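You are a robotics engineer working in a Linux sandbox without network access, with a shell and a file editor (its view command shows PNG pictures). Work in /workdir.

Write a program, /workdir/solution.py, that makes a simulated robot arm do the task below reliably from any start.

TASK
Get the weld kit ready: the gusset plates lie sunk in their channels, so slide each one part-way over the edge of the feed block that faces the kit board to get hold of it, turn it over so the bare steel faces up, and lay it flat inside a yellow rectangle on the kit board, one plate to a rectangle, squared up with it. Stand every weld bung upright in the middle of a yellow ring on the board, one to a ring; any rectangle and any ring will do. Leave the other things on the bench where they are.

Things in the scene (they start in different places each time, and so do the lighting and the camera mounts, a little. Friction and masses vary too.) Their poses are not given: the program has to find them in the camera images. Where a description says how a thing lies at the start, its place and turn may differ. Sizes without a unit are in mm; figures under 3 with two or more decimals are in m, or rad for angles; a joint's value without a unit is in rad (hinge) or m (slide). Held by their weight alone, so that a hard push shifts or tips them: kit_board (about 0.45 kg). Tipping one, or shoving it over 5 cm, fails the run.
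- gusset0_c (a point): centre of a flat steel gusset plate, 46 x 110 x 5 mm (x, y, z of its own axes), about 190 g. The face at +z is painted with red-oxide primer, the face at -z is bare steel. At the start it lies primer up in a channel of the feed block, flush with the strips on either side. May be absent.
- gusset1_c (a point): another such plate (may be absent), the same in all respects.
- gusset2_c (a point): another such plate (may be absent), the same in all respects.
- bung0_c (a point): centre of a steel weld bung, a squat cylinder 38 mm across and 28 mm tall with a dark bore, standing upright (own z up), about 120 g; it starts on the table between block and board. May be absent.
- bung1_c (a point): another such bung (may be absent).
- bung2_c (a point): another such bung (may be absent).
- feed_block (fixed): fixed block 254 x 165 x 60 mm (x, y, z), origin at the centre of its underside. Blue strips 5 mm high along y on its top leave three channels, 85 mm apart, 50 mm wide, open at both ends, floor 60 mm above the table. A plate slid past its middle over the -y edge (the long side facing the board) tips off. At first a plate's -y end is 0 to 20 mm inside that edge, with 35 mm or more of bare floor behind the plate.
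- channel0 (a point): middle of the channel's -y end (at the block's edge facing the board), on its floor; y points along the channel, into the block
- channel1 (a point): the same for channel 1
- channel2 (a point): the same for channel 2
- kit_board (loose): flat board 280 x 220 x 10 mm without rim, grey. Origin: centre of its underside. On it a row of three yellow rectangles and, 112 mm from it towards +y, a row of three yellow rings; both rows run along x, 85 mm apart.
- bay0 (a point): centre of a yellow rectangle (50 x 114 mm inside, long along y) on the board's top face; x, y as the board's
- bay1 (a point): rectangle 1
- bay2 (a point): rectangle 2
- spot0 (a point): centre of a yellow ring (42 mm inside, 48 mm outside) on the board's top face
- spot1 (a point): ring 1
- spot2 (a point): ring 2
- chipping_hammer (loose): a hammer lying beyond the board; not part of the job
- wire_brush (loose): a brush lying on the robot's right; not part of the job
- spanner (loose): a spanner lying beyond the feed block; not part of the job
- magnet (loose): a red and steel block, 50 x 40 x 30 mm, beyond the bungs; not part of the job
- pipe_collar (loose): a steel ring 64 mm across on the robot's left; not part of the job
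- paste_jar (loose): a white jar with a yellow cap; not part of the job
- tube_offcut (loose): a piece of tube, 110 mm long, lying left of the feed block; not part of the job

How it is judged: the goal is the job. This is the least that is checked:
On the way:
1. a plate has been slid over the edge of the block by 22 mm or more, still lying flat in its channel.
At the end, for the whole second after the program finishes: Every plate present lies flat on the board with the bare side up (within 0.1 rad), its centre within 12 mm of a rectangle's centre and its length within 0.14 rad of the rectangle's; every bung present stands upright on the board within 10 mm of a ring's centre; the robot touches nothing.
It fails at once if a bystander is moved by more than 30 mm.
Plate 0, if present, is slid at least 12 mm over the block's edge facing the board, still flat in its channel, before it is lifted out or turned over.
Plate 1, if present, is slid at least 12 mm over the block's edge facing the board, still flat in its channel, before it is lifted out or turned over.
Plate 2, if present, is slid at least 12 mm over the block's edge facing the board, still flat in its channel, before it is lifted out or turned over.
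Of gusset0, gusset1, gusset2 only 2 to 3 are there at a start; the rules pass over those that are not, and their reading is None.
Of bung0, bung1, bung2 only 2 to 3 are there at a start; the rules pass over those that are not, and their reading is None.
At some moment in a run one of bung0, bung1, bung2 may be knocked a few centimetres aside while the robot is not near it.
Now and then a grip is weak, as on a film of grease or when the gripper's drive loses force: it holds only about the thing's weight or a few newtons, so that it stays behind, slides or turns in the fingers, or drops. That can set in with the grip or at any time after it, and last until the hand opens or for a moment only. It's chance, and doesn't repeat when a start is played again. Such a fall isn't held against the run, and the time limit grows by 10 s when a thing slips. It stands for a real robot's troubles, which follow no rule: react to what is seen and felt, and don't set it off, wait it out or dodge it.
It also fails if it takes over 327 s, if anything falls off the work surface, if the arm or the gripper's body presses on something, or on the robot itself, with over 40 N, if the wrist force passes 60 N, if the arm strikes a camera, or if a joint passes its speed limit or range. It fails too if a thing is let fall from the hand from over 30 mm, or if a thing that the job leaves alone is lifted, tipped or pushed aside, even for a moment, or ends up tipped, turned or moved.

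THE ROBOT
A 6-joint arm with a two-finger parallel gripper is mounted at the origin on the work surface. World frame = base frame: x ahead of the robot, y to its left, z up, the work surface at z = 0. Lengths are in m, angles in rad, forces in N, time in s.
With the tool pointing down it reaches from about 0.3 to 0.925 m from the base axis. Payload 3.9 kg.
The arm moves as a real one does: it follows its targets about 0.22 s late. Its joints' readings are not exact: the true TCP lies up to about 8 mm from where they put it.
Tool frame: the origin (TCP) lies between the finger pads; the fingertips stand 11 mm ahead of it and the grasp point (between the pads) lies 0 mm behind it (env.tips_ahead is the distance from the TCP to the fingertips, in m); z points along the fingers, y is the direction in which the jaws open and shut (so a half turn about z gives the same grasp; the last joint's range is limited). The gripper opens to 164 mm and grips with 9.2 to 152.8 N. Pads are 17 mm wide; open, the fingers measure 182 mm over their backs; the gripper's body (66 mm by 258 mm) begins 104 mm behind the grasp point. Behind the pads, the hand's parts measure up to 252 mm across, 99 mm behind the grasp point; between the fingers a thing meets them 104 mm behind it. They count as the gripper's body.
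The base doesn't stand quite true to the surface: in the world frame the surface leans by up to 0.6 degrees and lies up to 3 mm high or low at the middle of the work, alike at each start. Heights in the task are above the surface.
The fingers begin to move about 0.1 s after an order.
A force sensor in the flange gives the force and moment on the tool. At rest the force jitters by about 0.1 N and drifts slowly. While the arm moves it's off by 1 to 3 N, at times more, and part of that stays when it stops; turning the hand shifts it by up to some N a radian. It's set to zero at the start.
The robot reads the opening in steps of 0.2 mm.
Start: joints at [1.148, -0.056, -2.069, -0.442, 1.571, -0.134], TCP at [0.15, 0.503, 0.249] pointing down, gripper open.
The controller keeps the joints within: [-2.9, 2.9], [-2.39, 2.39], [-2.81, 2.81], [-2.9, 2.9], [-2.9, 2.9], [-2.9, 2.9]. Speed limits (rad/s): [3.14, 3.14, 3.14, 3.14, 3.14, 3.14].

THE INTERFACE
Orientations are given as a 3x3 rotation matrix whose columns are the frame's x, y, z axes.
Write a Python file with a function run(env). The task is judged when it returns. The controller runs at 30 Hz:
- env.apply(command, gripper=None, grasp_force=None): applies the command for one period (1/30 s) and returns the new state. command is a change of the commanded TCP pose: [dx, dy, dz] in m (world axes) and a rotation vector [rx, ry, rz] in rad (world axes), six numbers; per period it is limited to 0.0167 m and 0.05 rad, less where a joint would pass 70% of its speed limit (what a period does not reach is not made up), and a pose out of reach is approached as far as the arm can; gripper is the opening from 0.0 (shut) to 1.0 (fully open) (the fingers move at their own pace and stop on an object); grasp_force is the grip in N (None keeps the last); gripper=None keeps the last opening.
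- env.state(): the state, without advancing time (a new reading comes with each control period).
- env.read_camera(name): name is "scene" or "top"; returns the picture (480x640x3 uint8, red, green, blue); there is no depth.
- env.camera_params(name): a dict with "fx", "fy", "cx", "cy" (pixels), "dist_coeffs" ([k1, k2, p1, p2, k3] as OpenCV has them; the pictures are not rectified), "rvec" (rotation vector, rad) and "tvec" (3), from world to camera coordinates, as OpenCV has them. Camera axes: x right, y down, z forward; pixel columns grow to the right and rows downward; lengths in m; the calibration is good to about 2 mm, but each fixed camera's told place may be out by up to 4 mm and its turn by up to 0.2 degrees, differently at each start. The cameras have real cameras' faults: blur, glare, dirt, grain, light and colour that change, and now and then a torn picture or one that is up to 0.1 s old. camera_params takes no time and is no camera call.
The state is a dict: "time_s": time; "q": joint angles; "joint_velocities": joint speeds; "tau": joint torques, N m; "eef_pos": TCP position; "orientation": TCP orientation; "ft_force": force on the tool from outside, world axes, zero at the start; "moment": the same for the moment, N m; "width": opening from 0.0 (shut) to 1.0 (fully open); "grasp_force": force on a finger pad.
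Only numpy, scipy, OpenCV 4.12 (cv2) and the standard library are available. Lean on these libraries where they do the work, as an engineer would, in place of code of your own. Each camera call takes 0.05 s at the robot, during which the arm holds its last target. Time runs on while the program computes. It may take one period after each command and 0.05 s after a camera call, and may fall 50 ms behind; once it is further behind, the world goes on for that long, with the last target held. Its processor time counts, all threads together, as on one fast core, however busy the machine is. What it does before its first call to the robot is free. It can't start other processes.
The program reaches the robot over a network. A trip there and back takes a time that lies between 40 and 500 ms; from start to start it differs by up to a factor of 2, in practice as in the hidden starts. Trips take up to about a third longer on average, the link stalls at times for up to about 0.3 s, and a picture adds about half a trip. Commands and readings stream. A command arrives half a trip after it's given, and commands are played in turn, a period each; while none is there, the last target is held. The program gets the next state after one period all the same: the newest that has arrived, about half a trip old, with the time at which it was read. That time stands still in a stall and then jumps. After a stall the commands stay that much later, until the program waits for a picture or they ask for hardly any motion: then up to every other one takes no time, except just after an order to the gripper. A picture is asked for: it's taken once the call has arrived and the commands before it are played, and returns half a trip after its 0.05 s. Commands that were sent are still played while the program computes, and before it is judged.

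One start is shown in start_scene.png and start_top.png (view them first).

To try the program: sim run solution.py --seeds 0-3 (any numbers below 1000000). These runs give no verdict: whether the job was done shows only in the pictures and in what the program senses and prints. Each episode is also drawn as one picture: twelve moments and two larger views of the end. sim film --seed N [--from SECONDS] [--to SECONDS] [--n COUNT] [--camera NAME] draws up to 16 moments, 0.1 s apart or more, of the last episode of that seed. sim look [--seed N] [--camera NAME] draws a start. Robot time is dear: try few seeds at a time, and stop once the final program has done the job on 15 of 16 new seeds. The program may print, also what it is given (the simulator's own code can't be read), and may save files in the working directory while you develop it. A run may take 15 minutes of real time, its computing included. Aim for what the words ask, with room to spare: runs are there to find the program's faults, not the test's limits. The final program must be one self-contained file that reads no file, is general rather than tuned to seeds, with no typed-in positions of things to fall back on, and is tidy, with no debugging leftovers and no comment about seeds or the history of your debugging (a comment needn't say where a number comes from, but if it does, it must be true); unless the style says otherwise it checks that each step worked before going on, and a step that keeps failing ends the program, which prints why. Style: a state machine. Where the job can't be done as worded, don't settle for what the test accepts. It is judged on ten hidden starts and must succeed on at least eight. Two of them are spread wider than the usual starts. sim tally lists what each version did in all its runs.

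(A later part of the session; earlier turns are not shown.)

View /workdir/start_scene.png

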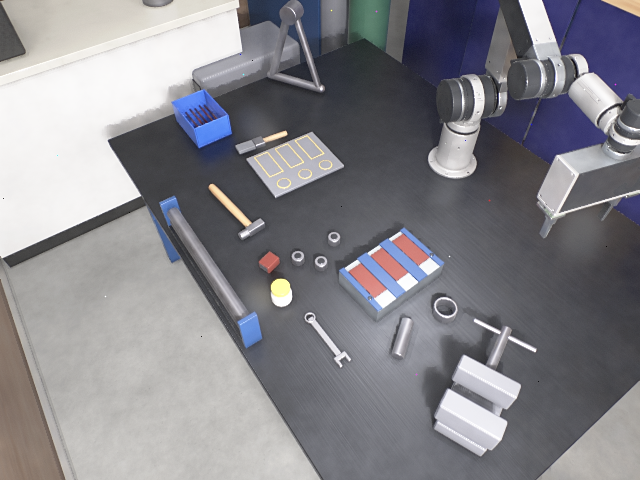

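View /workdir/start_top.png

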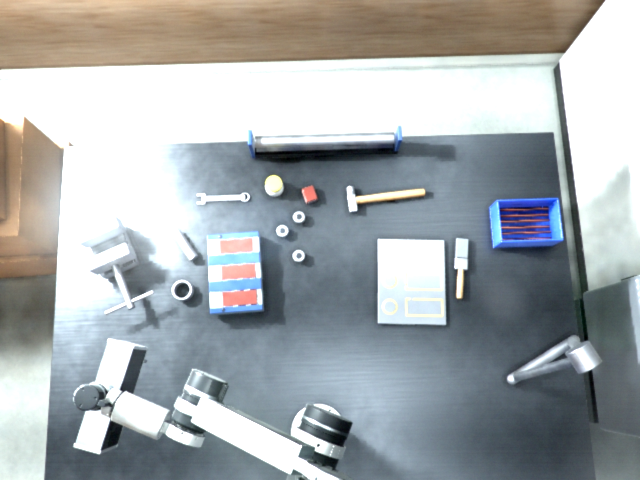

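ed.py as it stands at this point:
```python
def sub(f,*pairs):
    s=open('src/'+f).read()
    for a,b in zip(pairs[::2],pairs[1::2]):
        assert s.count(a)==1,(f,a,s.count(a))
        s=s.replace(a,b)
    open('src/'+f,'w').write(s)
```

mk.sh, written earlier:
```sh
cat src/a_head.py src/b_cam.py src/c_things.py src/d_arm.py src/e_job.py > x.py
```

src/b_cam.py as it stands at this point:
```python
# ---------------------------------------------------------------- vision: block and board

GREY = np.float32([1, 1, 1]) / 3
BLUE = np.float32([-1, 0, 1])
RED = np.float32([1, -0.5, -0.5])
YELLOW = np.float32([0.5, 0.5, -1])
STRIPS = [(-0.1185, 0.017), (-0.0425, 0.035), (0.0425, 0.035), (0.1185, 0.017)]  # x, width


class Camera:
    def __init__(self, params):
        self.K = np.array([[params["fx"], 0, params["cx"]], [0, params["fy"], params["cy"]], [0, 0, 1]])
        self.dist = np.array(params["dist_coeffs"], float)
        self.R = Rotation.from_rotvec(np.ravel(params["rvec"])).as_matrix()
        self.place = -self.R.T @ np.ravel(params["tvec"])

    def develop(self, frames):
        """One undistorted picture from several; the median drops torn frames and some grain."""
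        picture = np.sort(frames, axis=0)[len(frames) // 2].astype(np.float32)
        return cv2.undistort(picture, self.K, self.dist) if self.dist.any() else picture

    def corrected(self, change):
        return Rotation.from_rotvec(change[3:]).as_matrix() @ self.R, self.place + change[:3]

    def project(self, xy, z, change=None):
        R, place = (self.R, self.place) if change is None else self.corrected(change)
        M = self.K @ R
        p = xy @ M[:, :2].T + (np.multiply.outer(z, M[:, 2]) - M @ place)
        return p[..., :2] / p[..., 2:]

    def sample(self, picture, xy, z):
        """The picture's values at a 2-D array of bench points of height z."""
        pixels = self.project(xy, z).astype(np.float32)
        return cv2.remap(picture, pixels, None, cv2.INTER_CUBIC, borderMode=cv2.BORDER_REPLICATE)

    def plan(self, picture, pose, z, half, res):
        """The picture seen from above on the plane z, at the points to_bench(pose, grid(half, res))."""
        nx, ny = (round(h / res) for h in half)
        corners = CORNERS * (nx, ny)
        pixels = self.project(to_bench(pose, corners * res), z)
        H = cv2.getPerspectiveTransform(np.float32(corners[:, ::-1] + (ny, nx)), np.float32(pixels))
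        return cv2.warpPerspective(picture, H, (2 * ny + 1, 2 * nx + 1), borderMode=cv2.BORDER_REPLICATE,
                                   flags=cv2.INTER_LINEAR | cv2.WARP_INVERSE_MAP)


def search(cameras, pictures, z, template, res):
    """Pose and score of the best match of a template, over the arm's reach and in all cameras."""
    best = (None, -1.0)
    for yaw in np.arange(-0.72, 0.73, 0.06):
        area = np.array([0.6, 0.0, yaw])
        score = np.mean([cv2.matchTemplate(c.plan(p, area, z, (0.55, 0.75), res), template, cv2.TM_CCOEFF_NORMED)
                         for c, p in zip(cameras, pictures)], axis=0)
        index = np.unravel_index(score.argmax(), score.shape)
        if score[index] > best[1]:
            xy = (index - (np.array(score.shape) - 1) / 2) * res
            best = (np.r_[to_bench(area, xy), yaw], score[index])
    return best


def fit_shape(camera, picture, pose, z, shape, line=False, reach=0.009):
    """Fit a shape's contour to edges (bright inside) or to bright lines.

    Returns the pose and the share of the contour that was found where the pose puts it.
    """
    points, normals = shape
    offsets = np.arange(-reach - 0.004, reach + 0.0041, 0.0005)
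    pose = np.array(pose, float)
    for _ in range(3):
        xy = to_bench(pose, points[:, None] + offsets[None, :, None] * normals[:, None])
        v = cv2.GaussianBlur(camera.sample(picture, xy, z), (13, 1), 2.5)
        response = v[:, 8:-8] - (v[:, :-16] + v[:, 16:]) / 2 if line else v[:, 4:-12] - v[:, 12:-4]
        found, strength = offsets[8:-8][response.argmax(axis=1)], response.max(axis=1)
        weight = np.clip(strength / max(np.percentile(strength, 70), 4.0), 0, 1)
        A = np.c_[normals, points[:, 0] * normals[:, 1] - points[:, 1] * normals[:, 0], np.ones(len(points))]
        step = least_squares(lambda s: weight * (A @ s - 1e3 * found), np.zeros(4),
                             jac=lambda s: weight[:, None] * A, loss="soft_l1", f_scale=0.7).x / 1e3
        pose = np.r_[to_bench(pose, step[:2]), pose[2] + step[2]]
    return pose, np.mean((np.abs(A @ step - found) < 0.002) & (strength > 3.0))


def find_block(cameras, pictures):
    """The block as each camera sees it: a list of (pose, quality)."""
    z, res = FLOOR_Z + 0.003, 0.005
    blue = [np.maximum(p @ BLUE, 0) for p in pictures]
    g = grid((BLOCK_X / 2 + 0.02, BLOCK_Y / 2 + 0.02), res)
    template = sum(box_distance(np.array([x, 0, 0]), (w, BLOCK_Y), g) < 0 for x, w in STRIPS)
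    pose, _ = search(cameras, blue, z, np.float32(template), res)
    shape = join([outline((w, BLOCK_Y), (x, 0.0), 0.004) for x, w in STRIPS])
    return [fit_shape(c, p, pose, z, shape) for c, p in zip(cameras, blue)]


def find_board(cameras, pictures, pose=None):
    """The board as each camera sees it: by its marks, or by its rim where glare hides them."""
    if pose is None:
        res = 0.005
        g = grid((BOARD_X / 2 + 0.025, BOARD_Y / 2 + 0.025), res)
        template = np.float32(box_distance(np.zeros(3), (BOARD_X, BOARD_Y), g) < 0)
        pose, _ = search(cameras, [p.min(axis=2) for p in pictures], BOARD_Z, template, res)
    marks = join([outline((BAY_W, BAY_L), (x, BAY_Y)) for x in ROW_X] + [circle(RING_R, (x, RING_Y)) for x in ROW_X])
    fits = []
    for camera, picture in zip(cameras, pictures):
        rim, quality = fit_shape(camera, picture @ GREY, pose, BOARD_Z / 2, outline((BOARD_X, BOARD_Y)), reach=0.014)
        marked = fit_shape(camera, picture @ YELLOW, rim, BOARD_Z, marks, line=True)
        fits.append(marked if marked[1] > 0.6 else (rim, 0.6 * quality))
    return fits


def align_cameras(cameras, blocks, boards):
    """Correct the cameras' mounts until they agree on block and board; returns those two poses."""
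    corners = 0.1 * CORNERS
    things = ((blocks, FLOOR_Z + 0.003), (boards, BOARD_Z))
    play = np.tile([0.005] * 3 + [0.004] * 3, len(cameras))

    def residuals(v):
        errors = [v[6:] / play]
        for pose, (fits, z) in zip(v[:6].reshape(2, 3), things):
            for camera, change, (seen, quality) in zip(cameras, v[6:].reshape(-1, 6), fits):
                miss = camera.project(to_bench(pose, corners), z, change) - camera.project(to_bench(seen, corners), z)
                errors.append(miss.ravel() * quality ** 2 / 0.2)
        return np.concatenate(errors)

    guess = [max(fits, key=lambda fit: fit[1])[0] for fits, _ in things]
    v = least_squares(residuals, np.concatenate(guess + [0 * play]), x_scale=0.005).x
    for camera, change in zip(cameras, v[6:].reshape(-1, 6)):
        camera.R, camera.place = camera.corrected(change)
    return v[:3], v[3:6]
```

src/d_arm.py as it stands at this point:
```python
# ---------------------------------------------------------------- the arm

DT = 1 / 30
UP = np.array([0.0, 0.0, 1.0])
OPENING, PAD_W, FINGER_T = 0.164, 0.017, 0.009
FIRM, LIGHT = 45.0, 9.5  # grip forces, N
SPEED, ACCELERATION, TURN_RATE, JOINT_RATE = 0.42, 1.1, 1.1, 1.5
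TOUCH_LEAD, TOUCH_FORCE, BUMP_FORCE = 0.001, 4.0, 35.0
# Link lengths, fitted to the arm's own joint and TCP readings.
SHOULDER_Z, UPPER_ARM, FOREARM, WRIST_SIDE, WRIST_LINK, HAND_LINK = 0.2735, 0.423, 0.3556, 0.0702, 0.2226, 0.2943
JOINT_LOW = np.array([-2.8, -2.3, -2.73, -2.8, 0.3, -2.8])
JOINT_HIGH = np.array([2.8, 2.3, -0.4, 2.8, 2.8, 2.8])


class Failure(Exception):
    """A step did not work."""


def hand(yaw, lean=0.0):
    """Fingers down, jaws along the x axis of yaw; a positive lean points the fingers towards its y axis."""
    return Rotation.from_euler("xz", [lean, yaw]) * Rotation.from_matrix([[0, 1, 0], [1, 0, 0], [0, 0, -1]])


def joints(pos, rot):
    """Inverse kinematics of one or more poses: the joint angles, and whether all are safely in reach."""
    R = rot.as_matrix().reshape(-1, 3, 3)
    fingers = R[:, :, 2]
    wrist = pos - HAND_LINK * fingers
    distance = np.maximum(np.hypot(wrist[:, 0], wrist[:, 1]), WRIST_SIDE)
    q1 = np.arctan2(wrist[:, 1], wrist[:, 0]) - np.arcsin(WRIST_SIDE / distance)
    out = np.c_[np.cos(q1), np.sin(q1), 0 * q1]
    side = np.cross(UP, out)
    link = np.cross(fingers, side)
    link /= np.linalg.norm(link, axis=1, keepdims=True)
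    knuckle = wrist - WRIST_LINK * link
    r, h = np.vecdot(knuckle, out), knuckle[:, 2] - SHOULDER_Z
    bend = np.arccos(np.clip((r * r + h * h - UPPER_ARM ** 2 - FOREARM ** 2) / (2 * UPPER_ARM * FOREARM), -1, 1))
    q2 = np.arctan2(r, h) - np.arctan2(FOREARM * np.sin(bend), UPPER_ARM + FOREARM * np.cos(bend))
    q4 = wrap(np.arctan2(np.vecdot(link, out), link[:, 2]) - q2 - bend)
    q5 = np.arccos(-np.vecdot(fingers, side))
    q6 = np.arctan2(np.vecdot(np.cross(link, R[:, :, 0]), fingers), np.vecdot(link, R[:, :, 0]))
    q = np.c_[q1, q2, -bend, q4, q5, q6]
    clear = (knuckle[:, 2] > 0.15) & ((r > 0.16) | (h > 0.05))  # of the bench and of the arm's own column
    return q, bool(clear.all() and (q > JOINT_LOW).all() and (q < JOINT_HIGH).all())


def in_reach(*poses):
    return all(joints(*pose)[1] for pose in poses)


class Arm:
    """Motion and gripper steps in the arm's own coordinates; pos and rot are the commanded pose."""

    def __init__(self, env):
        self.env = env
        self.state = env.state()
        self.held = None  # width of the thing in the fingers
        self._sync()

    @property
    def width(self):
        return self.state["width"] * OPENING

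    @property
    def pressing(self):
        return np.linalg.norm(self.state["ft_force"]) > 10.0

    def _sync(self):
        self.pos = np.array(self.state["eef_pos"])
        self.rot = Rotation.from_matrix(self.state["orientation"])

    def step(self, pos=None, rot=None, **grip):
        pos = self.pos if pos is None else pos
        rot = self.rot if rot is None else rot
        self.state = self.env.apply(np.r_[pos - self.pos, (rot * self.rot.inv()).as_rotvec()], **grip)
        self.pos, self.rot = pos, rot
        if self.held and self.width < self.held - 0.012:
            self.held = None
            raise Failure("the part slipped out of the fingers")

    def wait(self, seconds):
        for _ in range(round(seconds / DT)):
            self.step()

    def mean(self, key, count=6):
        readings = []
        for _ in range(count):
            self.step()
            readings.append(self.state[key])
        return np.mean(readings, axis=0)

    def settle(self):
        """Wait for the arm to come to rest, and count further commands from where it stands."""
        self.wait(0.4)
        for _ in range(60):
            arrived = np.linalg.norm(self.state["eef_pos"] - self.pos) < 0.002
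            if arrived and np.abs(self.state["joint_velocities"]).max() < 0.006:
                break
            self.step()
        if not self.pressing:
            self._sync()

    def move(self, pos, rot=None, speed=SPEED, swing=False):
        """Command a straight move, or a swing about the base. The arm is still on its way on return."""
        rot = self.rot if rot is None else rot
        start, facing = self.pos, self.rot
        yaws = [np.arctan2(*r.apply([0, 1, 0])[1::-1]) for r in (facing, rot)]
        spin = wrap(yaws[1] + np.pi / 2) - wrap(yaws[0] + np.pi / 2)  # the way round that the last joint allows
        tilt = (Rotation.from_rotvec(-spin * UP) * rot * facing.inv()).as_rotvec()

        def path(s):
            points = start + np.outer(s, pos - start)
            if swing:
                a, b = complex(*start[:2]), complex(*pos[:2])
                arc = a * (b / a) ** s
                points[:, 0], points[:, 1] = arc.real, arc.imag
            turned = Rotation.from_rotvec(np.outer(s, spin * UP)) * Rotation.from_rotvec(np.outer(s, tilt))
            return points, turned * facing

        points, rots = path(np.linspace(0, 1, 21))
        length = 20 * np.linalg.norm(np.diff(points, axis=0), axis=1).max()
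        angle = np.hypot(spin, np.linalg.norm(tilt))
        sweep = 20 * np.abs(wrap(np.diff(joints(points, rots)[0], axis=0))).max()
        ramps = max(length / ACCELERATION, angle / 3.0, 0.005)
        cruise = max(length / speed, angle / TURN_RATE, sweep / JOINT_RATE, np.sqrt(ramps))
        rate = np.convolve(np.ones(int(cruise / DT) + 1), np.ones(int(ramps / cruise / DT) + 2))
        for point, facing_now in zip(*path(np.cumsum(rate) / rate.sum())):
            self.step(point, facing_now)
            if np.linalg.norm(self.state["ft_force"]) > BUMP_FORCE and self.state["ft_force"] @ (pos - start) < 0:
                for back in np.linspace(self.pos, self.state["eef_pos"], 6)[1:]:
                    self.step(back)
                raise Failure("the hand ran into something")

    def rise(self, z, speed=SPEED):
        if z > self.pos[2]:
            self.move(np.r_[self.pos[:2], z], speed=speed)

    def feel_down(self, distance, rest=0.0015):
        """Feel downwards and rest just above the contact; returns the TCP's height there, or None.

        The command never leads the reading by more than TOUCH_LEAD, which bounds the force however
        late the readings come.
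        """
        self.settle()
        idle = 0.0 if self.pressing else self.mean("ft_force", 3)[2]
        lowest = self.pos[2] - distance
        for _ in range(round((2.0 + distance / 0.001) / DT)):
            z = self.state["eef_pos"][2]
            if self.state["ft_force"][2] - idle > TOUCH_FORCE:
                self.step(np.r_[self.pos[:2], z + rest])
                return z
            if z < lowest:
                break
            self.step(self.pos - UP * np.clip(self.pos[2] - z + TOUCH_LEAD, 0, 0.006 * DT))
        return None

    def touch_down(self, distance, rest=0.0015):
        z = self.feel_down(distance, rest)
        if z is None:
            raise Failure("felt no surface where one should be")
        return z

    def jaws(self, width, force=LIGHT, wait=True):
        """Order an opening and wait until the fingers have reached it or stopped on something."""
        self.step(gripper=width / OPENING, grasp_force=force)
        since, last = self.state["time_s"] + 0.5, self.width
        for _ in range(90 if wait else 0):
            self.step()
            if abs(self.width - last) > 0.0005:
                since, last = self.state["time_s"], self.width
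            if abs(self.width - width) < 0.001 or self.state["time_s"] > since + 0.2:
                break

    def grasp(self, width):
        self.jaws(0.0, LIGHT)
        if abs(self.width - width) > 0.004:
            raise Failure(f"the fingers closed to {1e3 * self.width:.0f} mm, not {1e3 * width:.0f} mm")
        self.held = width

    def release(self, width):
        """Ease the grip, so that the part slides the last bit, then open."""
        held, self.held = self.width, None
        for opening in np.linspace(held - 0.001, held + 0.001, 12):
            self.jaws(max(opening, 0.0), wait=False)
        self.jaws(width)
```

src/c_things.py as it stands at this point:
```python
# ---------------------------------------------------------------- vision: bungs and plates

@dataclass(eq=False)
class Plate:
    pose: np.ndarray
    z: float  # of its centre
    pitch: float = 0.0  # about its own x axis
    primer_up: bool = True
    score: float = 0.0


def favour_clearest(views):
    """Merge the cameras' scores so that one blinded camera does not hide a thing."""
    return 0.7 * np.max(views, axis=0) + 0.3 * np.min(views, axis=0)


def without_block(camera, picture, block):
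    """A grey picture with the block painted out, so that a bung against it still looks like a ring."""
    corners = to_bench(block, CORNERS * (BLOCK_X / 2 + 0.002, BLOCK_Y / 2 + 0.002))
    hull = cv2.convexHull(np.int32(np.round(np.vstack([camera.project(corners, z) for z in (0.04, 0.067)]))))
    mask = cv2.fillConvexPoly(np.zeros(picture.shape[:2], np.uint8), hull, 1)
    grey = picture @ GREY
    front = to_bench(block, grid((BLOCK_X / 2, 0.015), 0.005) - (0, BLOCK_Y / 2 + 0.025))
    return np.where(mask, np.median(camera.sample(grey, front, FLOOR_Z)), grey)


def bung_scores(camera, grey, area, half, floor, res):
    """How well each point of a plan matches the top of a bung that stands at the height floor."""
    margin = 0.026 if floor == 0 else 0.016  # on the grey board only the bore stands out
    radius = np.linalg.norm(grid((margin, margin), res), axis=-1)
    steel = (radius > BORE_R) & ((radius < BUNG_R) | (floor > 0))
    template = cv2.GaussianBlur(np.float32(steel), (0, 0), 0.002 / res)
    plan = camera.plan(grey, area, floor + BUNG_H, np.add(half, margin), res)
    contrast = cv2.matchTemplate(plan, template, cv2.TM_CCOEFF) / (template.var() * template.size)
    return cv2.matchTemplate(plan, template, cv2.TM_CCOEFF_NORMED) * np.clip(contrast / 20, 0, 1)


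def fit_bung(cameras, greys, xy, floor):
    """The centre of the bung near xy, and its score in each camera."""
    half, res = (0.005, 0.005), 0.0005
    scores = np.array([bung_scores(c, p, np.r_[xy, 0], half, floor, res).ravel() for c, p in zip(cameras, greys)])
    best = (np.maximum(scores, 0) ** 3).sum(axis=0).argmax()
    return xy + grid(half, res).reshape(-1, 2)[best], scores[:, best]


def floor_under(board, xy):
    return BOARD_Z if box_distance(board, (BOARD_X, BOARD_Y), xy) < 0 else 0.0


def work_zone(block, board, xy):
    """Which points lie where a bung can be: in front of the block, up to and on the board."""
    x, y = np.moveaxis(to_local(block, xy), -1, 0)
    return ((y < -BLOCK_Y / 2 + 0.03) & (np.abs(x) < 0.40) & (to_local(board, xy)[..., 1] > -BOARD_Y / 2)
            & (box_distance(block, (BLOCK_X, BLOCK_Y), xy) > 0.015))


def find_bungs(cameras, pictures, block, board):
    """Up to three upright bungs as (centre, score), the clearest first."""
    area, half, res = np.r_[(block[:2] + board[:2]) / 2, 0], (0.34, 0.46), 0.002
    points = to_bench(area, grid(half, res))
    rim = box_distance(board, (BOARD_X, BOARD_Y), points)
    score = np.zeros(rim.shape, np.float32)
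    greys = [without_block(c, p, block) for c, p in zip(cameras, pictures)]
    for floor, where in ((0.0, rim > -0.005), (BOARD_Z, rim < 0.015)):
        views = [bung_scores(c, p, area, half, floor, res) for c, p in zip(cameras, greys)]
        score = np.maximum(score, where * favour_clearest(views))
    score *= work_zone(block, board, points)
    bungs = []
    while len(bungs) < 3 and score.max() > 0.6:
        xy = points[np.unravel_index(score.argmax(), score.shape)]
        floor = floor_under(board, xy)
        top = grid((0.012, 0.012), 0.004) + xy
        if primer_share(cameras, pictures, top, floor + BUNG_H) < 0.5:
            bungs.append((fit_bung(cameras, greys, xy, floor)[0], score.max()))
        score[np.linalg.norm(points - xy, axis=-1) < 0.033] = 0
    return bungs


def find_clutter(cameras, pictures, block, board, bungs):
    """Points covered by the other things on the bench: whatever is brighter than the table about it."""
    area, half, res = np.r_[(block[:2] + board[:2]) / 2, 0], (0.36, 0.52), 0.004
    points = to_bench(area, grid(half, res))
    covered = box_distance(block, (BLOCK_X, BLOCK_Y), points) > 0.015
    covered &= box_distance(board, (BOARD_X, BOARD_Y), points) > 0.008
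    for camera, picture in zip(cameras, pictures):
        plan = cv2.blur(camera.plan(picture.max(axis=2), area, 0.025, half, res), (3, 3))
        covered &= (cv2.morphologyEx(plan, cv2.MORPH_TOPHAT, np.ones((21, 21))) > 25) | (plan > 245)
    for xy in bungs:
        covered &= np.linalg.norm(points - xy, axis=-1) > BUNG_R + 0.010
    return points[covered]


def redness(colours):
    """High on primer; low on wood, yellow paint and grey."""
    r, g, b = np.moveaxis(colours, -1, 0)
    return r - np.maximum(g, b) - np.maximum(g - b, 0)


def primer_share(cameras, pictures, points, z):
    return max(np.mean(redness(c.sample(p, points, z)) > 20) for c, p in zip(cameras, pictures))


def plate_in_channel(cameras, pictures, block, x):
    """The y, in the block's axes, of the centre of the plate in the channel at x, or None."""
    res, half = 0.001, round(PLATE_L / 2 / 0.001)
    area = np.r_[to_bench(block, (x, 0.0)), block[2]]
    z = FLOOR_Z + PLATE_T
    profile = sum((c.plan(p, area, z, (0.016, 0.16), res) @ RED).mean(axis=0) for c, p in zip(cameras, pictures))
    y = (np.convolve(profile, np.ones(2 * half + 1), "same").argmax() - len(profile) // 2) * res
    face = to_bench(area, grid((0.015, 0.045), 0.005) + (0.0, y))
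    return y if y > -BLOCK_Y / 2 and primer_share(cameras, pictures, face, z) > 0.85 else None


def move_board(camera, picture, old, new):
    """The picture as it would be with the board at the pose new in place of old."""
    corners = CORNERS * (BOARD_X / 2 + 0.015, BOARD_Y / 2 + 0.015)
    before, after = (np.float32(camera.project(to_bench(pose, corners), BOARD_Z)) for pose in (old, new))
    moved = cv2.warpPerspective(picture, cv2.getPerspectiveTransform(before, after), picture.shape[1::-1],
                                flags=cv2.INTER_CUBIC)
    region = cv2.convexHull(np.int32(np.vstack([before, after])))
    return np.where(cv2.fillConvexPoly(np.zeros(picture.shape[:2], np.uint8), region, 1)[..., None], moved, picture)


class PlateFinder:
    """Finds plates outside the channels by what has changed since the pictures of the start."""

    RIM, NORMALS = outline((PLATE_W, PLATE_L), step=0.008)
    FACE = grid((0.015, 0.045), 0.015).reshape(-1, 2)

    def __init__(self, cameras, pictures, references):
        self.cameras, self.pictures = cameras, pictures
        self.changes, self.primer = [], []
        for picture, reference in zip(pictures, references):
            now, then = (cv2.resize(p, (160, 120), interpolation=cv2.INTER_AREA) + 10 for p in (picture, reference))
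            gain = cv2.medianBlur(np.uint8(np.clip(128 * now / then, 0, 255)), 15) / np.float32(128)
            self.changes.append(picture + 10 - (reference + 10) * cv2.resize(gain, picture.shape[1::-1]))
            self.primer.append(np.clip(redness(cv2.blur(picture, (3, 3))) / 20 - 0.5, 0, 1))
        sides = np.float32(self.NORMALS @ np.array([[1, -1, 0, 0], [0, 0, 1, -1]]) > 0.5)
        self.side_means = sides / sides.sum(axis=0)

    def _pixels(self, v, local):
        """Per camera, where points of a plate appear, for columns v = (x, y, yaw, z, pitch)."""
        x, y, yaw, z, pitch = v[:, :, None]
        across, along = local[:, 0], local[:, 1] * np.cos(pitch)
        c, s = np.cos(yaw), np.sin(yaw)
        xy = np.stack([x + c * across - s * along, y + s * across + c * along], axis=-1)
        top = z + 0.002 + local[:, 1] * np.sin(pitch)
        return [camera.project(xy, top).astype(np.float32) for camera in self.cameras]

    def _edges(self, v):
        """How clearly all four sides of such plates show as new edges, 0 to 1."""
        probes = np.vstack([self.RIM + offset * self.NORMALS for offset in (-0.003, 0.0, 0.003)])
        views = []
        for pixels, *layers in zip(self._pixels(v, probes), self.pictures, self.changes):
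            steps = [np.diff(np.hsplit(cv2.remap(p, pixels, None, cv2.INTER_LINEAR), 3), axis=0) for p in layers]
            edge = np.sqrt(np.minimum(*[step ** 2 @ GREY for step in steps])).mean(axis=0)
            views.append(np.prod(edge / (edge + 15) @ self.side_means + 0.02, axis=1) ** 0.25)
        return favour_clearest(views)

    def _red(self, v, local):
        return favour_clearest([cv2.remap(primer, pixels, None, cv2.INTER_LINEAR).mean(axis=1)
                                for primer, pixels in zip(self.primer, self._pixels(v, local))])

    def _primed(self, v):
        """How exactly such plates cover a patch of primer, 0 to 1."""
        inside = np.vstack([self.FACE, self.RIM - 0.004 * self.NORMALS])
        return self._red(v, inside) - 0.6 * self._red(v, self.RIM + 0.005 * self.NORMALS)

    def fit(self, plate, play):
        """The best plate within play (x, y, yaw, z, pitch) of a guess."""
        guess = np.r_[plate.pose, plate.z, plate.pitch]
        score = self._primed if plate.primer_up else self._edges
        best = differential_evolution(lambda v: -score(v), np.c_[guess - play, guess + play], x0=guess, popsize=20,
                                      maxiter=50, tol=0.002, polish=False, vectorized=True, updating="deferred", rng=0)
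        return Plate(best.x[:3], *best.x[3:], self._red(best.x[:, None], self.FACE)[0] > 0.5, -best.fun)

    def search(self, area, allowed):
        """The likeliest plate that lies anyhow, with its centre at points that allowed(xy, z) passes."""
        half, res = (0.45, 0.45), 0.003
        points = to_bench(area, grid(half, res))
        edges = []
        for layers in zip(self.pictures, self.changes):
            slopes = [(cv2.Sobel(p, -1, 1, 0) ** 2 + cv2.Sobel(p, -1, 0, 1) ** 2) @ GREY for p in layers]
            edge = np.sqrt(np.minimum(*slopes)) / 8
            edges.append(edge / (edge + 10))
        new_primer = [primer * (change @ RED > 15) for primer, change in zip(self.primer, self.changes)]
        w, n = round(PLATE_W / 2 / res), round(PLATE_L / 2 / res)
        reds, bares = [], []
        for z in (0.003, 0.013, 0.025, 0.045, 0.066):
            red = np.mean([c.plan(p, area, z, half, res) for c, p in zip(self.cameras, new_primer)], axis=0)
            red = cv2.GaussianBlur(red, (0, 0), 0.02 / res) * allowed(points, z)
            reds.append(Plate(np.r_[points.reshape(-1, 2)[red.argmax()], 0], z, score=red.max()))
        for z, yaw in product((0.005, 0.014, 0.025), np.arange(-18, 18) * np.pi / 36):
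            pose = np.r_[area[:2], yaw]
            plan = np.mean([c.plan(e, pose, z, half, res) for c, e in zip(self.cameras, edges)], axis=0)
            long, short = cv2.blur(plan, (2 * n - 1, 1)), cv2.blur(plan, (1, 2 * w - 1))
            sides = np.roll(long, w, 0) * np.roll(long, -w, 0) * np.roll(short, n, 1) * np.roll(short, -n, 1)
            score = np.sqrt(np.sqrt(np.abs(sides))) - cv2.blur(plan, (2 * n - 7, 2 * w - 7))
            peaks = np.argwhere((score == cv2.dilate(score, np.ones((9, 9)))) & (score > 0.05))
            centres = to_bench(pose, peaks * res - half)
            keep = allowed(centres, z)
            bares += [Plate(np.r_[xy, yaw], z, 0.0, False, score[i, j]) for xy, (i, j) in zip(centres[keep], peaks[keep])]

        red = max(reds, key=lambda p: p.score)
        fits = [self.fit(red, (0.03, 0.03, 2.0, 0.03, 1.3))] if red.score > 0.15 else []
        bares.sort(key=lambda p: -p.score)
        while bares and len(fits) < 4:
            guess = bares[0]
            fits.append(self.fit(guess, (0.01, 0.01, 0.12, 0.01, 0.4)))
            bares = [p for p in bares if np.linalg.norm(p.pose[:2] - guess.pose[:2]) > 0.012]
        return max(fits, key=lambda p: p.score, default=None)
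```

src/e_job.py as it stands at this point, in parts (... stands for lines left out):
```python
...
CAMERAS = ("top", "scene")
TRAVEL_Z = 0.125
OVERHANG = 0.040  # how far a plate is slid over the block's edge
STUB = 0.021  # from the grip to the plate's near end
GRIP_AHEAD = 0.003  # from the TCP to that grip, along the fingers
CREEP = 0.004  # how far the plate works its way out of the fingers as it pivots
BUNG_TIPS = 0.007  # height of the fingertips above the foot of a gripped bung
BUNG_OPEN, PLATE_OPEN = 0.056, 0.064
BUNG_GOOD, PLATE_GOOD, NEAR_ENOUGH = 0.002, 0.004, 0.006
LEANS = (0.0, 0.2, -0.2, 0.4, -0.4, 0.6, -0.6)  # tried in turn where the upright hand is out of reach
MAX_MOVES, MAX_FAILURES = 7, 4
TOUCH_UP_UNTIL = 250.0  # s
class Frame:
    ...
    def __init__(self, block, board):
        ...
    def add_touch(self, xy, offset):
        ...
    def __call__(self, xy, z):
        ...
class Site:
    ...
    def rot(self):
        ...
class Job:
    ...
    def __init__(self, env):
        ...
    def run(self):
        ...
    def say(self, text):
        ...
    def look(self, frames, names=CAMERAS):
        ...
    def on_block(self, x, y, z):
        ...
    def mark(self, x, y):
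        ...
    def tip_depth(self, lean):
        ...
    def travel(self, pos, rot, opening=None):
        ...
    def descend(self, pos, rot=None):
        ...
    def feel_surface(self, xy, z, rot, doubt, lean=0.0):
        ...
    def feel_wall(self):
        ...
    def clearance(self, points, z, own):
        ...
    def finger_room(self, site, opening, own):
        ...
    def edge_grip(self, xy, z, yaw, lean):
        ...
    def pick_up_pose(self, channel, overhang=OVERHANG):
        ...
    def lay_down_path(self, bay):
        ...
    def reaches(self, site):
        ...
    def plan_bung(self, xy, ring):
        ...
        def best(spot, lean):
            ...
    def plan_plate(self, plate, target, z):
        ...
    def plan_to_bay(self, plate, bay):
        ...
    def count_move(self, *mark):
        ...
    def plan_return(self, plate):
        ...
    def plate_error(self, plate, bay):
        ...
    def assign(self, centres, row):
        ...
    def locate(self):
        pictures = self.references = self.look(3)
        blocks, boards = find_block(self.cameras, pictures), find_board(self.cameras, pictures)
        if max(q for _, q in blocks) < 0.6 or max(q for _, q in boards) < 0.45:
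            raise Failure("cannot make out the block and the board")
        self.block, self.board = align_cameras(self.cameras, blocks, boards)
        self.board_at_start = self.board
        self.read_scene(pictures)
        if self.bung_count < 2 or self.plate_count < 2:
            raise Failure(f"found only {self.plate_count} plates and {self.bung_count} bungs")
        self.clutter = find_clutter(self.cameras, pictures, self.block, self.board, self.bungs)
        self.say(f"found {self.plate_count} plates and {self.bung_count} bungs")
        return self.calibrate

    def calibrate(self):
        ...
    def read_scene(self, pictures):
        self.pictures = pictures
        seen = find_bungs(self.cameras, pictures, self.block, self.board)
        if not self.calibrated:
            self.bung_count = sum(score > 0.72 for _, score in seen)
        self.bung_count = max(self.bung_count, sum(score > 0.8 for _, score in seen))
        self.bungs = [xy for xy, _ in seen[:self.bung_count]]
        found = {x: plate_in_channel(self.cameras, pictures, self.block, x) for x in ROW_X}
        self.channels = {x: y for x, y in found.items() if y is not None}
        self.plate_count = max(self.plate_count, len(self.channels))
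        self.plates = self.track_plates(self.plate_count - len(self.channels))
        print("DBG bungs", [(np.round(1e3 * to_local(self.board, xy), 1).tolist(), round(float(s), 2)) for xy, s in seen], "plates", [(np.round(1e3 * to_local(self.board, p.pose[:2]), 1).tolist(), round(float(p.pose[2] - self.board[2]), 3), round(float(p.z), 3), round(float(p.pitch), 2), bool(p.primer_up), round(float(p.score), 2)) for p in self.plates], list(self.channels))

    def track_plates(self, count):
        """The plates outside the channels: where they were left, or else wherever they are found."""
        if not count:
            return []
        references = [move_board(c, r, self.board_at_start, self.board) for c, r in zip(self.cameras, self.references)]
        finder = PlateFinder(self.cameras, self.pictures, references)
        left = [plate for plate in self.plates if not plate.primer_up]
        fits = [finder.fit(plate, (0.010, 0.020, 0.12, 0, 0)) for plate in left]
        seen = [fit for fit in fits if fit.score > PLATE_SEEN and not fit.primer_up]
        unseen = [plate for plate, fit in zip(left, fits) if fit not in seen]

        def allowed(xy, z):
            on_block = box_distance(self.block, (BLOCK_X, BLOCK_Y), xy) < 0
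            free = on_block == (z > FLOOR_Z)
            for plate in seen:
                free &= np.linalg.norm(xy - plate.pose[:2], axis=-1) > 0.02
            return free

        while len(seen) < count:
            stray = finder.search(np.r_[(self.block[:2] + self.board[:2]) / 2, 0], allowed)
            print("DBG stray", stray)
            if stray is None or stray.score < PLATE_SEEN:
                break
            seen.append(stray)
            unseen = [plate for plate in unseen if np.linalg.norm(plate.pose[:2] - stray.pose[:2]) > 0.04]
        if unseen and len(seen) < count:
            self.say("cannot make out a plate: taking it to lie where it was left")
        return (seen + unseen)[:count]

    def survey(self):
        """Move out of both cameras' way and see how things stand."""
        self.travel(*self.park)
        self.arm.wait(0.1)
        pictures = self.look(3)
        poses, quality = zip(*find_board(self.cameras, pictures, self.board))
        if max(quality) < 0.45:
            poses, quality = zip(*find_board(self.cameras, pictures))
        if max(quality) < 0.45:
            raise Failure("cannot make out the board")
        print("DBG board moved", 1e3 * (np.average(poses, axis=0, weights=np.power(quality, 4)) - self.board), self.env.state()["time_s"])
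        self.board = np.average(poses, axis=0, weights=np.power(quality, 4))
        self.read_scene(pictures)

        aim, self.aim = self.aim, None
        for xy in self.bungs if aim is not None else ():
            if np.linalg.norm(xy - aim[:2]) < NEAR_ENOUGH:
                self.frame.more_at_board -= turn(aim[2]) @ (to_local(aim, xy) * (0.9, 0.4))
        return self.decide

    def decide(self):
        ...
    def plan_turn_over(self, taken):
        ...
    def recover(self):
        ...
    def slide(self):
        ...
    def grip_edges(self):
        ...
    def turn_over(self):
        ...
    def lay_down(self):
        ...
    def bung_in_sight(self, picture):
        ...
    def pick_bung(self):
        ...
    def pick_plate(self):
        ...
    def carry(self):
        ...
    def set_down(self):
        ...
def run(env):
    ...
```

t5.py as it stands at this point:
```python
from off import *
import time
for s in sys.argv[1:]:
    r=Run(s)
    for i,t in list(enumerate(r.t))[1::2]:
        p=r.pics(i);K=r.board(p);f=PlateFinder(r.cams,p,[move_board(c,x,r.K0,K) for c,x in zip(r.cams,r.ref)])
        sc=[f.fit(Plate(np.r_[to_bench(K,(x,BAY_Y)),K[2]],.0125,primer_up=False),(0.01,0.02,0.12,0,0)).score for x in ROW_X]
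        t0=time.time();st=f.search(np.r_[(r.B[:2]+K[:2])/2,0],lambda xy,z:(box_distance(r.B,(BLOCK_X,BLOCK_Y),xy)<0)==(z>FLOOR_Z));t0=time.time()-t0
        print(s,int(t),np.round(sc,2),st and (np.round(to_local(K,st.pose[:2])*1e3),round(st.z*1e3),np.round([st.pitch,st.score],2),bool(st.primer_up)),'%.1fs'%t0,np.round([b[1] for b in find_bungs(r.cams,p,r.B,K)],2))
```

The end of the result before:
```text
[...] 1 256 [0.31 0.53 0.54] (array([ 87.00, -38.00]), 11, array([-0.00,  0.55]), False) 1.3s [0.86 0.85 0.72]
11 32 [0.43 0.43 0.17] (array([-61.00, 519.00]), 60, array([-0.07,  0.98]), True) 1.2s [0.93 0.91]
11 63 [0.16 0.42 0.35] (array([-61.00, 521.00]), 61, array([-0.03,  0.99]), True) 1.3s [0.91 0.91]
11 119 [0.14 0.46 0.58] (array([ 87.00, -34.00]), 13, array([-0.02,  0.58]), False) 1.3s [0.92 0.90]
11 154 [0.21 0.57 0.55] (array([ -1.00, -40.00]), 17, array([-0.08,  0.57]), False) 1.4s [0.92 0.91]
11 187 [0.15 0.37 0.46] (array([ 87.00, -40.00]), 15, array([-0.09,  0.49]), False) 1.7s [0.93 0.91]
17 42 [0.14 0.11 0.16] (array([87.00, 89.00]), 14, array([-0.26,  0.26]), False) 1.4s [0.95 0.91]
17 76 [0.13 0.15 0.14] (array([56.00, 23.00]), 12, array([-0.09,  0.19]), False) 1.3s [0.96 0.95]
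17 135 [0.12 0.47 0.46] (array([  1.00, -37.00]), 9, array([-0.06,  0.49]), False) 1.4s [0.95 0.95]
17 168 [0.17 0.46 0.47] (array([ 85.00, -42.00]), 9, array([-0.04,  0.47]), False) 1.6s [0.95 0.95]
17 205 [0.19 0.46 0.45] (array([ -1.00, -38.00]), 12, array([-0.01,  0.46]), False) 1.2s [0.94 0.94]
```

```bash
cd /workdir; python3 - <<'E'
from ed import sub
sub('b_cam.py','''    marks = join([outline((BAY_W, BAY_L), (x, BAY_Y)) for x in ROW_X] + [circle(RING_R, (x, RING_Y)) for x in ROW_X])
''','','BOARD_Z, marks,','BOARD_Z, MARKS,','# x, width\n','''# x, width
MARKS = join([outline((BAY_W, BAY_L), (x, BAY_Y)) for x in ROW_X] + [circle(RING_R, (x, RING_Y)) for x in ROW_X])
''','def align_cameras','''def follow_board(cameras, pictures, pose):
    """The board's present pose, from cameras that have been aligned."""
    for guess in (pose, None):
        poses, quality = zip(*find_board(cameras, pictures, guess))
        if max(quality) > 0.45:
            return np.average(poses, axis=0, weights=np.power(quality, 4))
    raise Failure("cannot make out the board")


def align_cameras''')
sub('d_arm.py','''class Failure(Exception):
    """A step did not work."""


''','')
sub('a_head.py','def turn(','''class Failure(Exception):
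    """A step did not work."""


def turn(''')
sub('c_things.py','''    def __init__(self, cameras, pictures, references):
        self.cameras, self.pictures = cameras, pictures
        self.changes, self.primer = [], []
        for picture, reference in zip(pictures, references):
''','''    def __init__(self, cameras, pictures, board, references, board_at_start):
        self.cameras = cameras
        self.pictures, self.changes, self.primer = [], [], []
        for camera, picture, reference in zip(cameras, pictures, references):
            reference = move_board(camera, reference, board_at_start, board)
''','''            self.changes.append(picture + 10 - (reference + 10) * cv2.resize(gain, picture.shape[1::-1]))
''','''            change = picture + 10 - (reference + 10) * cv2.resize(gain, picture.shape[1::-1])
            blind = blind_to_marks(camera, picture, board)
            self.pictures.append(cv2.transform(picture, blind))
            self.changes.append(cv2.transform(change, blind))
''','class PlateFinder','''def blind_to_marks(camera, picture, board):
    """A colour projection under which the yellow marks look like the board."""
    points, normals = MARKS
    on, beside = camera.sample(picture, to_bench(board, [points, points + 0.008 * normals]), BOARD_Z)
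    yellow = np.median(on - beside, axis=0) + YELLOW
    return np.eye(3) - np.outer(yellow, yellow) / (yellow @ yellow + 1e-6)


class PlateFinder''',
'''        new_primer = [primer * (change @ RED > 15) for primer, change in zip(self.primer, self.changes)]
''','','zip(self.cameras, new_primer)], axis=0)\n            red = cv2.GaussianBlur(red, (0, 0), 0.02 / res) * allowed(points, z)','zip(self.cameras, self.primer)], axis=0)\n            red[red > 0] *= allowed(points[red > 0], z)\n            red = cv2.GaussianBlur(red ** 2, (0, 0), 0.02 / res)',
'''if red.score > 0.15 else []
''','''if red.score > 0.08 else []
        if fits and fits[0].score > 0.65:
            return fits[0]
        fits = []
''','len(fits) < 4','len(fits) < 3',
'        if primer_share(cameras, pictures, top, floor + BUNG_H) < 0.5:','        if min(primer_shares(cameras, pictures, top, floor + BUNG_H)) < 0.5:',
'def primer_share(cameras, pictures, points, z):\n    return max(np.mean(redness(c.sample(p, points, z)) > 20) for c, p in zip(cameras, pictures))','def primer_shares(cameras, pictures, points, z):\n    return [np.mean(redness(cv2.blur(c.sample(p, points, z), (3, 3))) > 15) for c, p in zip(cameras, pictures)]',
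'primer_share(cameras, pictures, face, z) > 0.85','max(primer_shares(cameras, pictures, face, z)) > 0.85')
sub('c_things.py','''        fits = [self.fit(red, (0.03, 0.03, 2.0, 0.03, 1.3))] if red.score > 0.08 else []
        if fits and fits[0].score > 0.65:
            return fits[0]
''','''        if red.score > 0.08:
            red = self.fit(red, (0.03, 0.03, 2.0, 0.03, 1.3))
            if red.score > 0.65:
                return red
''')
s=open('src/e_job.py').read()
s=s[:s.index('        poses, quality = zip(*find_board(self.cameras, pictures, self.board))')]+'        self.board = follow_board(self.cameras, pictures, self.board)\n'+s[s.index('        self.read_scene(pictures)\n\n        aim'):]
s=s.replace('print("DBG bungs",','print("DBG", round(self.env.state()["time_s"]), np.round(1e3*(self.board-self.board_at_start)), "bungs",')
open('src/e_job.py','w').write(s)
sub('e_job.py','''        references = [move_board(c, r, self.board_at_start, self.board) for c, r in zip(self.cameras, self.references)]
        finder = PlateFinder(self.cameras, self.pictures, references)
''','''        finder = PlateFinder(self.cameras, self.pictures, self.board, self.references, self.board_at_start)
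''','''            for plate in seen:
''','''            free &= cdist(xy, self.clutter).min(axis=1, initial=1.0) > 0.008
            for channel in self.channels.items():
                free &= box_distance(np.r_[to_bench(self.block, channel), self.block[2]], (PLATE_W, PLATE_L), xy) > 0.006
            for plate in seen:
''','        self.board_at_start = self.board\n','        self.board = self.board_at_start = follow_board(self.cameras, pictures, self.board)\n','LEANS = (','PLATE_SEEN = 0.38  # least score of a plate that counts as seen\nLEANS = (')
E
sh mk.sh; sed -i 's/PlateFinder(r.cams,p,\[move_board.*/PlateFinder(r.cams,p,K,r.ref,r.board(r.ref))/; s/lambda xy,z:(box_distance(r.B,(BLOCK_X,BLOCK_Y),xy)<0)==(z>FLOOR_Z)/lambda xy,z:(box_distance(r.B,(BLOCK_X,BLOCK_Y),xy)>0.006)/' t5.py; OMP_NUM_THREADS=1 python3 t5.py 0 1 11 17
```

```text
0 38 [0.17 0.20 0.17] (array([241.00, 208.00]), 19, array([1.29, 0.69]), True) 0.7s [0.92 0.89 0.88]
0 67 [0.19 0.17 0.18] (array([252.00, 207.00]), -5, array([1.29, 0.69]), True) 0.8s [0.92 0.90 0.90]
0 110 [0.17 0.19 0.56] (array([248.00, 208.00]), -4, array([1.30, 0.69]), True) 0.8s [0.91 0.90 0.89]
0 154 [0.22 0.56 0.56] (array([251.00, 207.00]), -4, array([1.30, 0.69]), True) 0.9s [0.92 0.90 0.89]
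0 189 [0.23 0.56 0.53] (array([258.00, 210.00]), -5, array([0.83, 0.69]), True) 0.7s [0.90 0.90 0.89]
0 217 [0.22 0.55 0.53] (array([239.00, 209.00]), 29, array([1.24, 0.69]), True) 0.7s [0.90 0.90 0.88]
1 44 [0.13 0.14 0.11] (array([273.00, 262.00]), 10, array([1.28, 0.66]), True) 0.9s [0.90 0.84 0.71]
1 90 [0.13 0.14 0.47] (array([272.00, 274.00]), 22, array([1.03, 0.66]), True) 0.7s [0.84 0.84 0.71]
1 134 [0.12 0.48 0.48] (array([271.00, 271.00]), 16, array([1.02, 0.67]), True) 0.7s [0.85 0.83 0.72]
1 169 [0.16 0.48 0.47] (array([270.00, 261.00]), -4, array([1.28, 0.66]), True) 0.7s [0.85 0.82 0.72]
1 203 [0.17 0.47 0.47] (array([271.00, 260.00]), -3, array([1.27, 0.67]), True) 0.8s [0.86 0.86 0.72]
1 234 [0.17 0.47 0.49] (array([273.00, 257.00]), -3, array([1.26, 0.66]), True) 0.6s [0.85 0.84 0.72]
1 251 [0.18 0.47 0.49] (array([276.00, 258.00]), 10, array([1.28, 0.66]), True) 0.6s [0.86 0.85 0.72]
1 256 [0.18 0.47 0.49] (array([276.00, 258.00]), 10, array([1.29, 0.66]), True) 0.7s [0.86 0.85 0.72]
11 32 [0.23 0.21 0.11] (array([248.00, 309.00]), 2, array([1.30, 0.69]), True) 0.8s [0.93 0.91]
11 63 [0.11 0.22 0.20] (array([255.00, 307.00]), 2, array([1.18, 0.69]), True) 0.8s [0.91 0.91]
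11 119 [0.10 0.41 0.53] (array([246.00, 309.00]), -4, array([1.30, 0.69]), True) 0.7s [0.92 0.90]
11 154 [0.12 0.54 0.51] (array([247.00, 309.00]), 1, array([1.29, 0.69]), True) 0.8s [0.92 0.91]
11 187 [0.10 0.33 0.44] (array([247.00, 309.00]), 2, array([1.30, 0.69]), True) 0.7s [0.93 0.91]
17 42 [0.10 0.08 0.08] (array([350.00, 294.00]), -17, array([0.79, 0.74]), True) 0.9s [0.95 0.91]
17 76 [0.09 0.09 0.10] (array([350.00, 293.00]), -17, array([-0.78,  0.74]), True) 0.7s [0.96 0.95]
17 135 [0.09 0.43 0.43] (array([349.00, 294.00]), -16, array([0.79, 0.73]), True) 0.8s [0.95 0.95]
17 168 [0.12 0.42 0.43] (array([335.00, 292.00]), -17, array([1.22, 0.69]), True) 0.8s [0.95 0.95]
17 205 [0.14 0.43 0.43] (array([338.00, 293.00]), -15, array([1.12, 0.69]), True) 0.7s [0.94 0.94]
```

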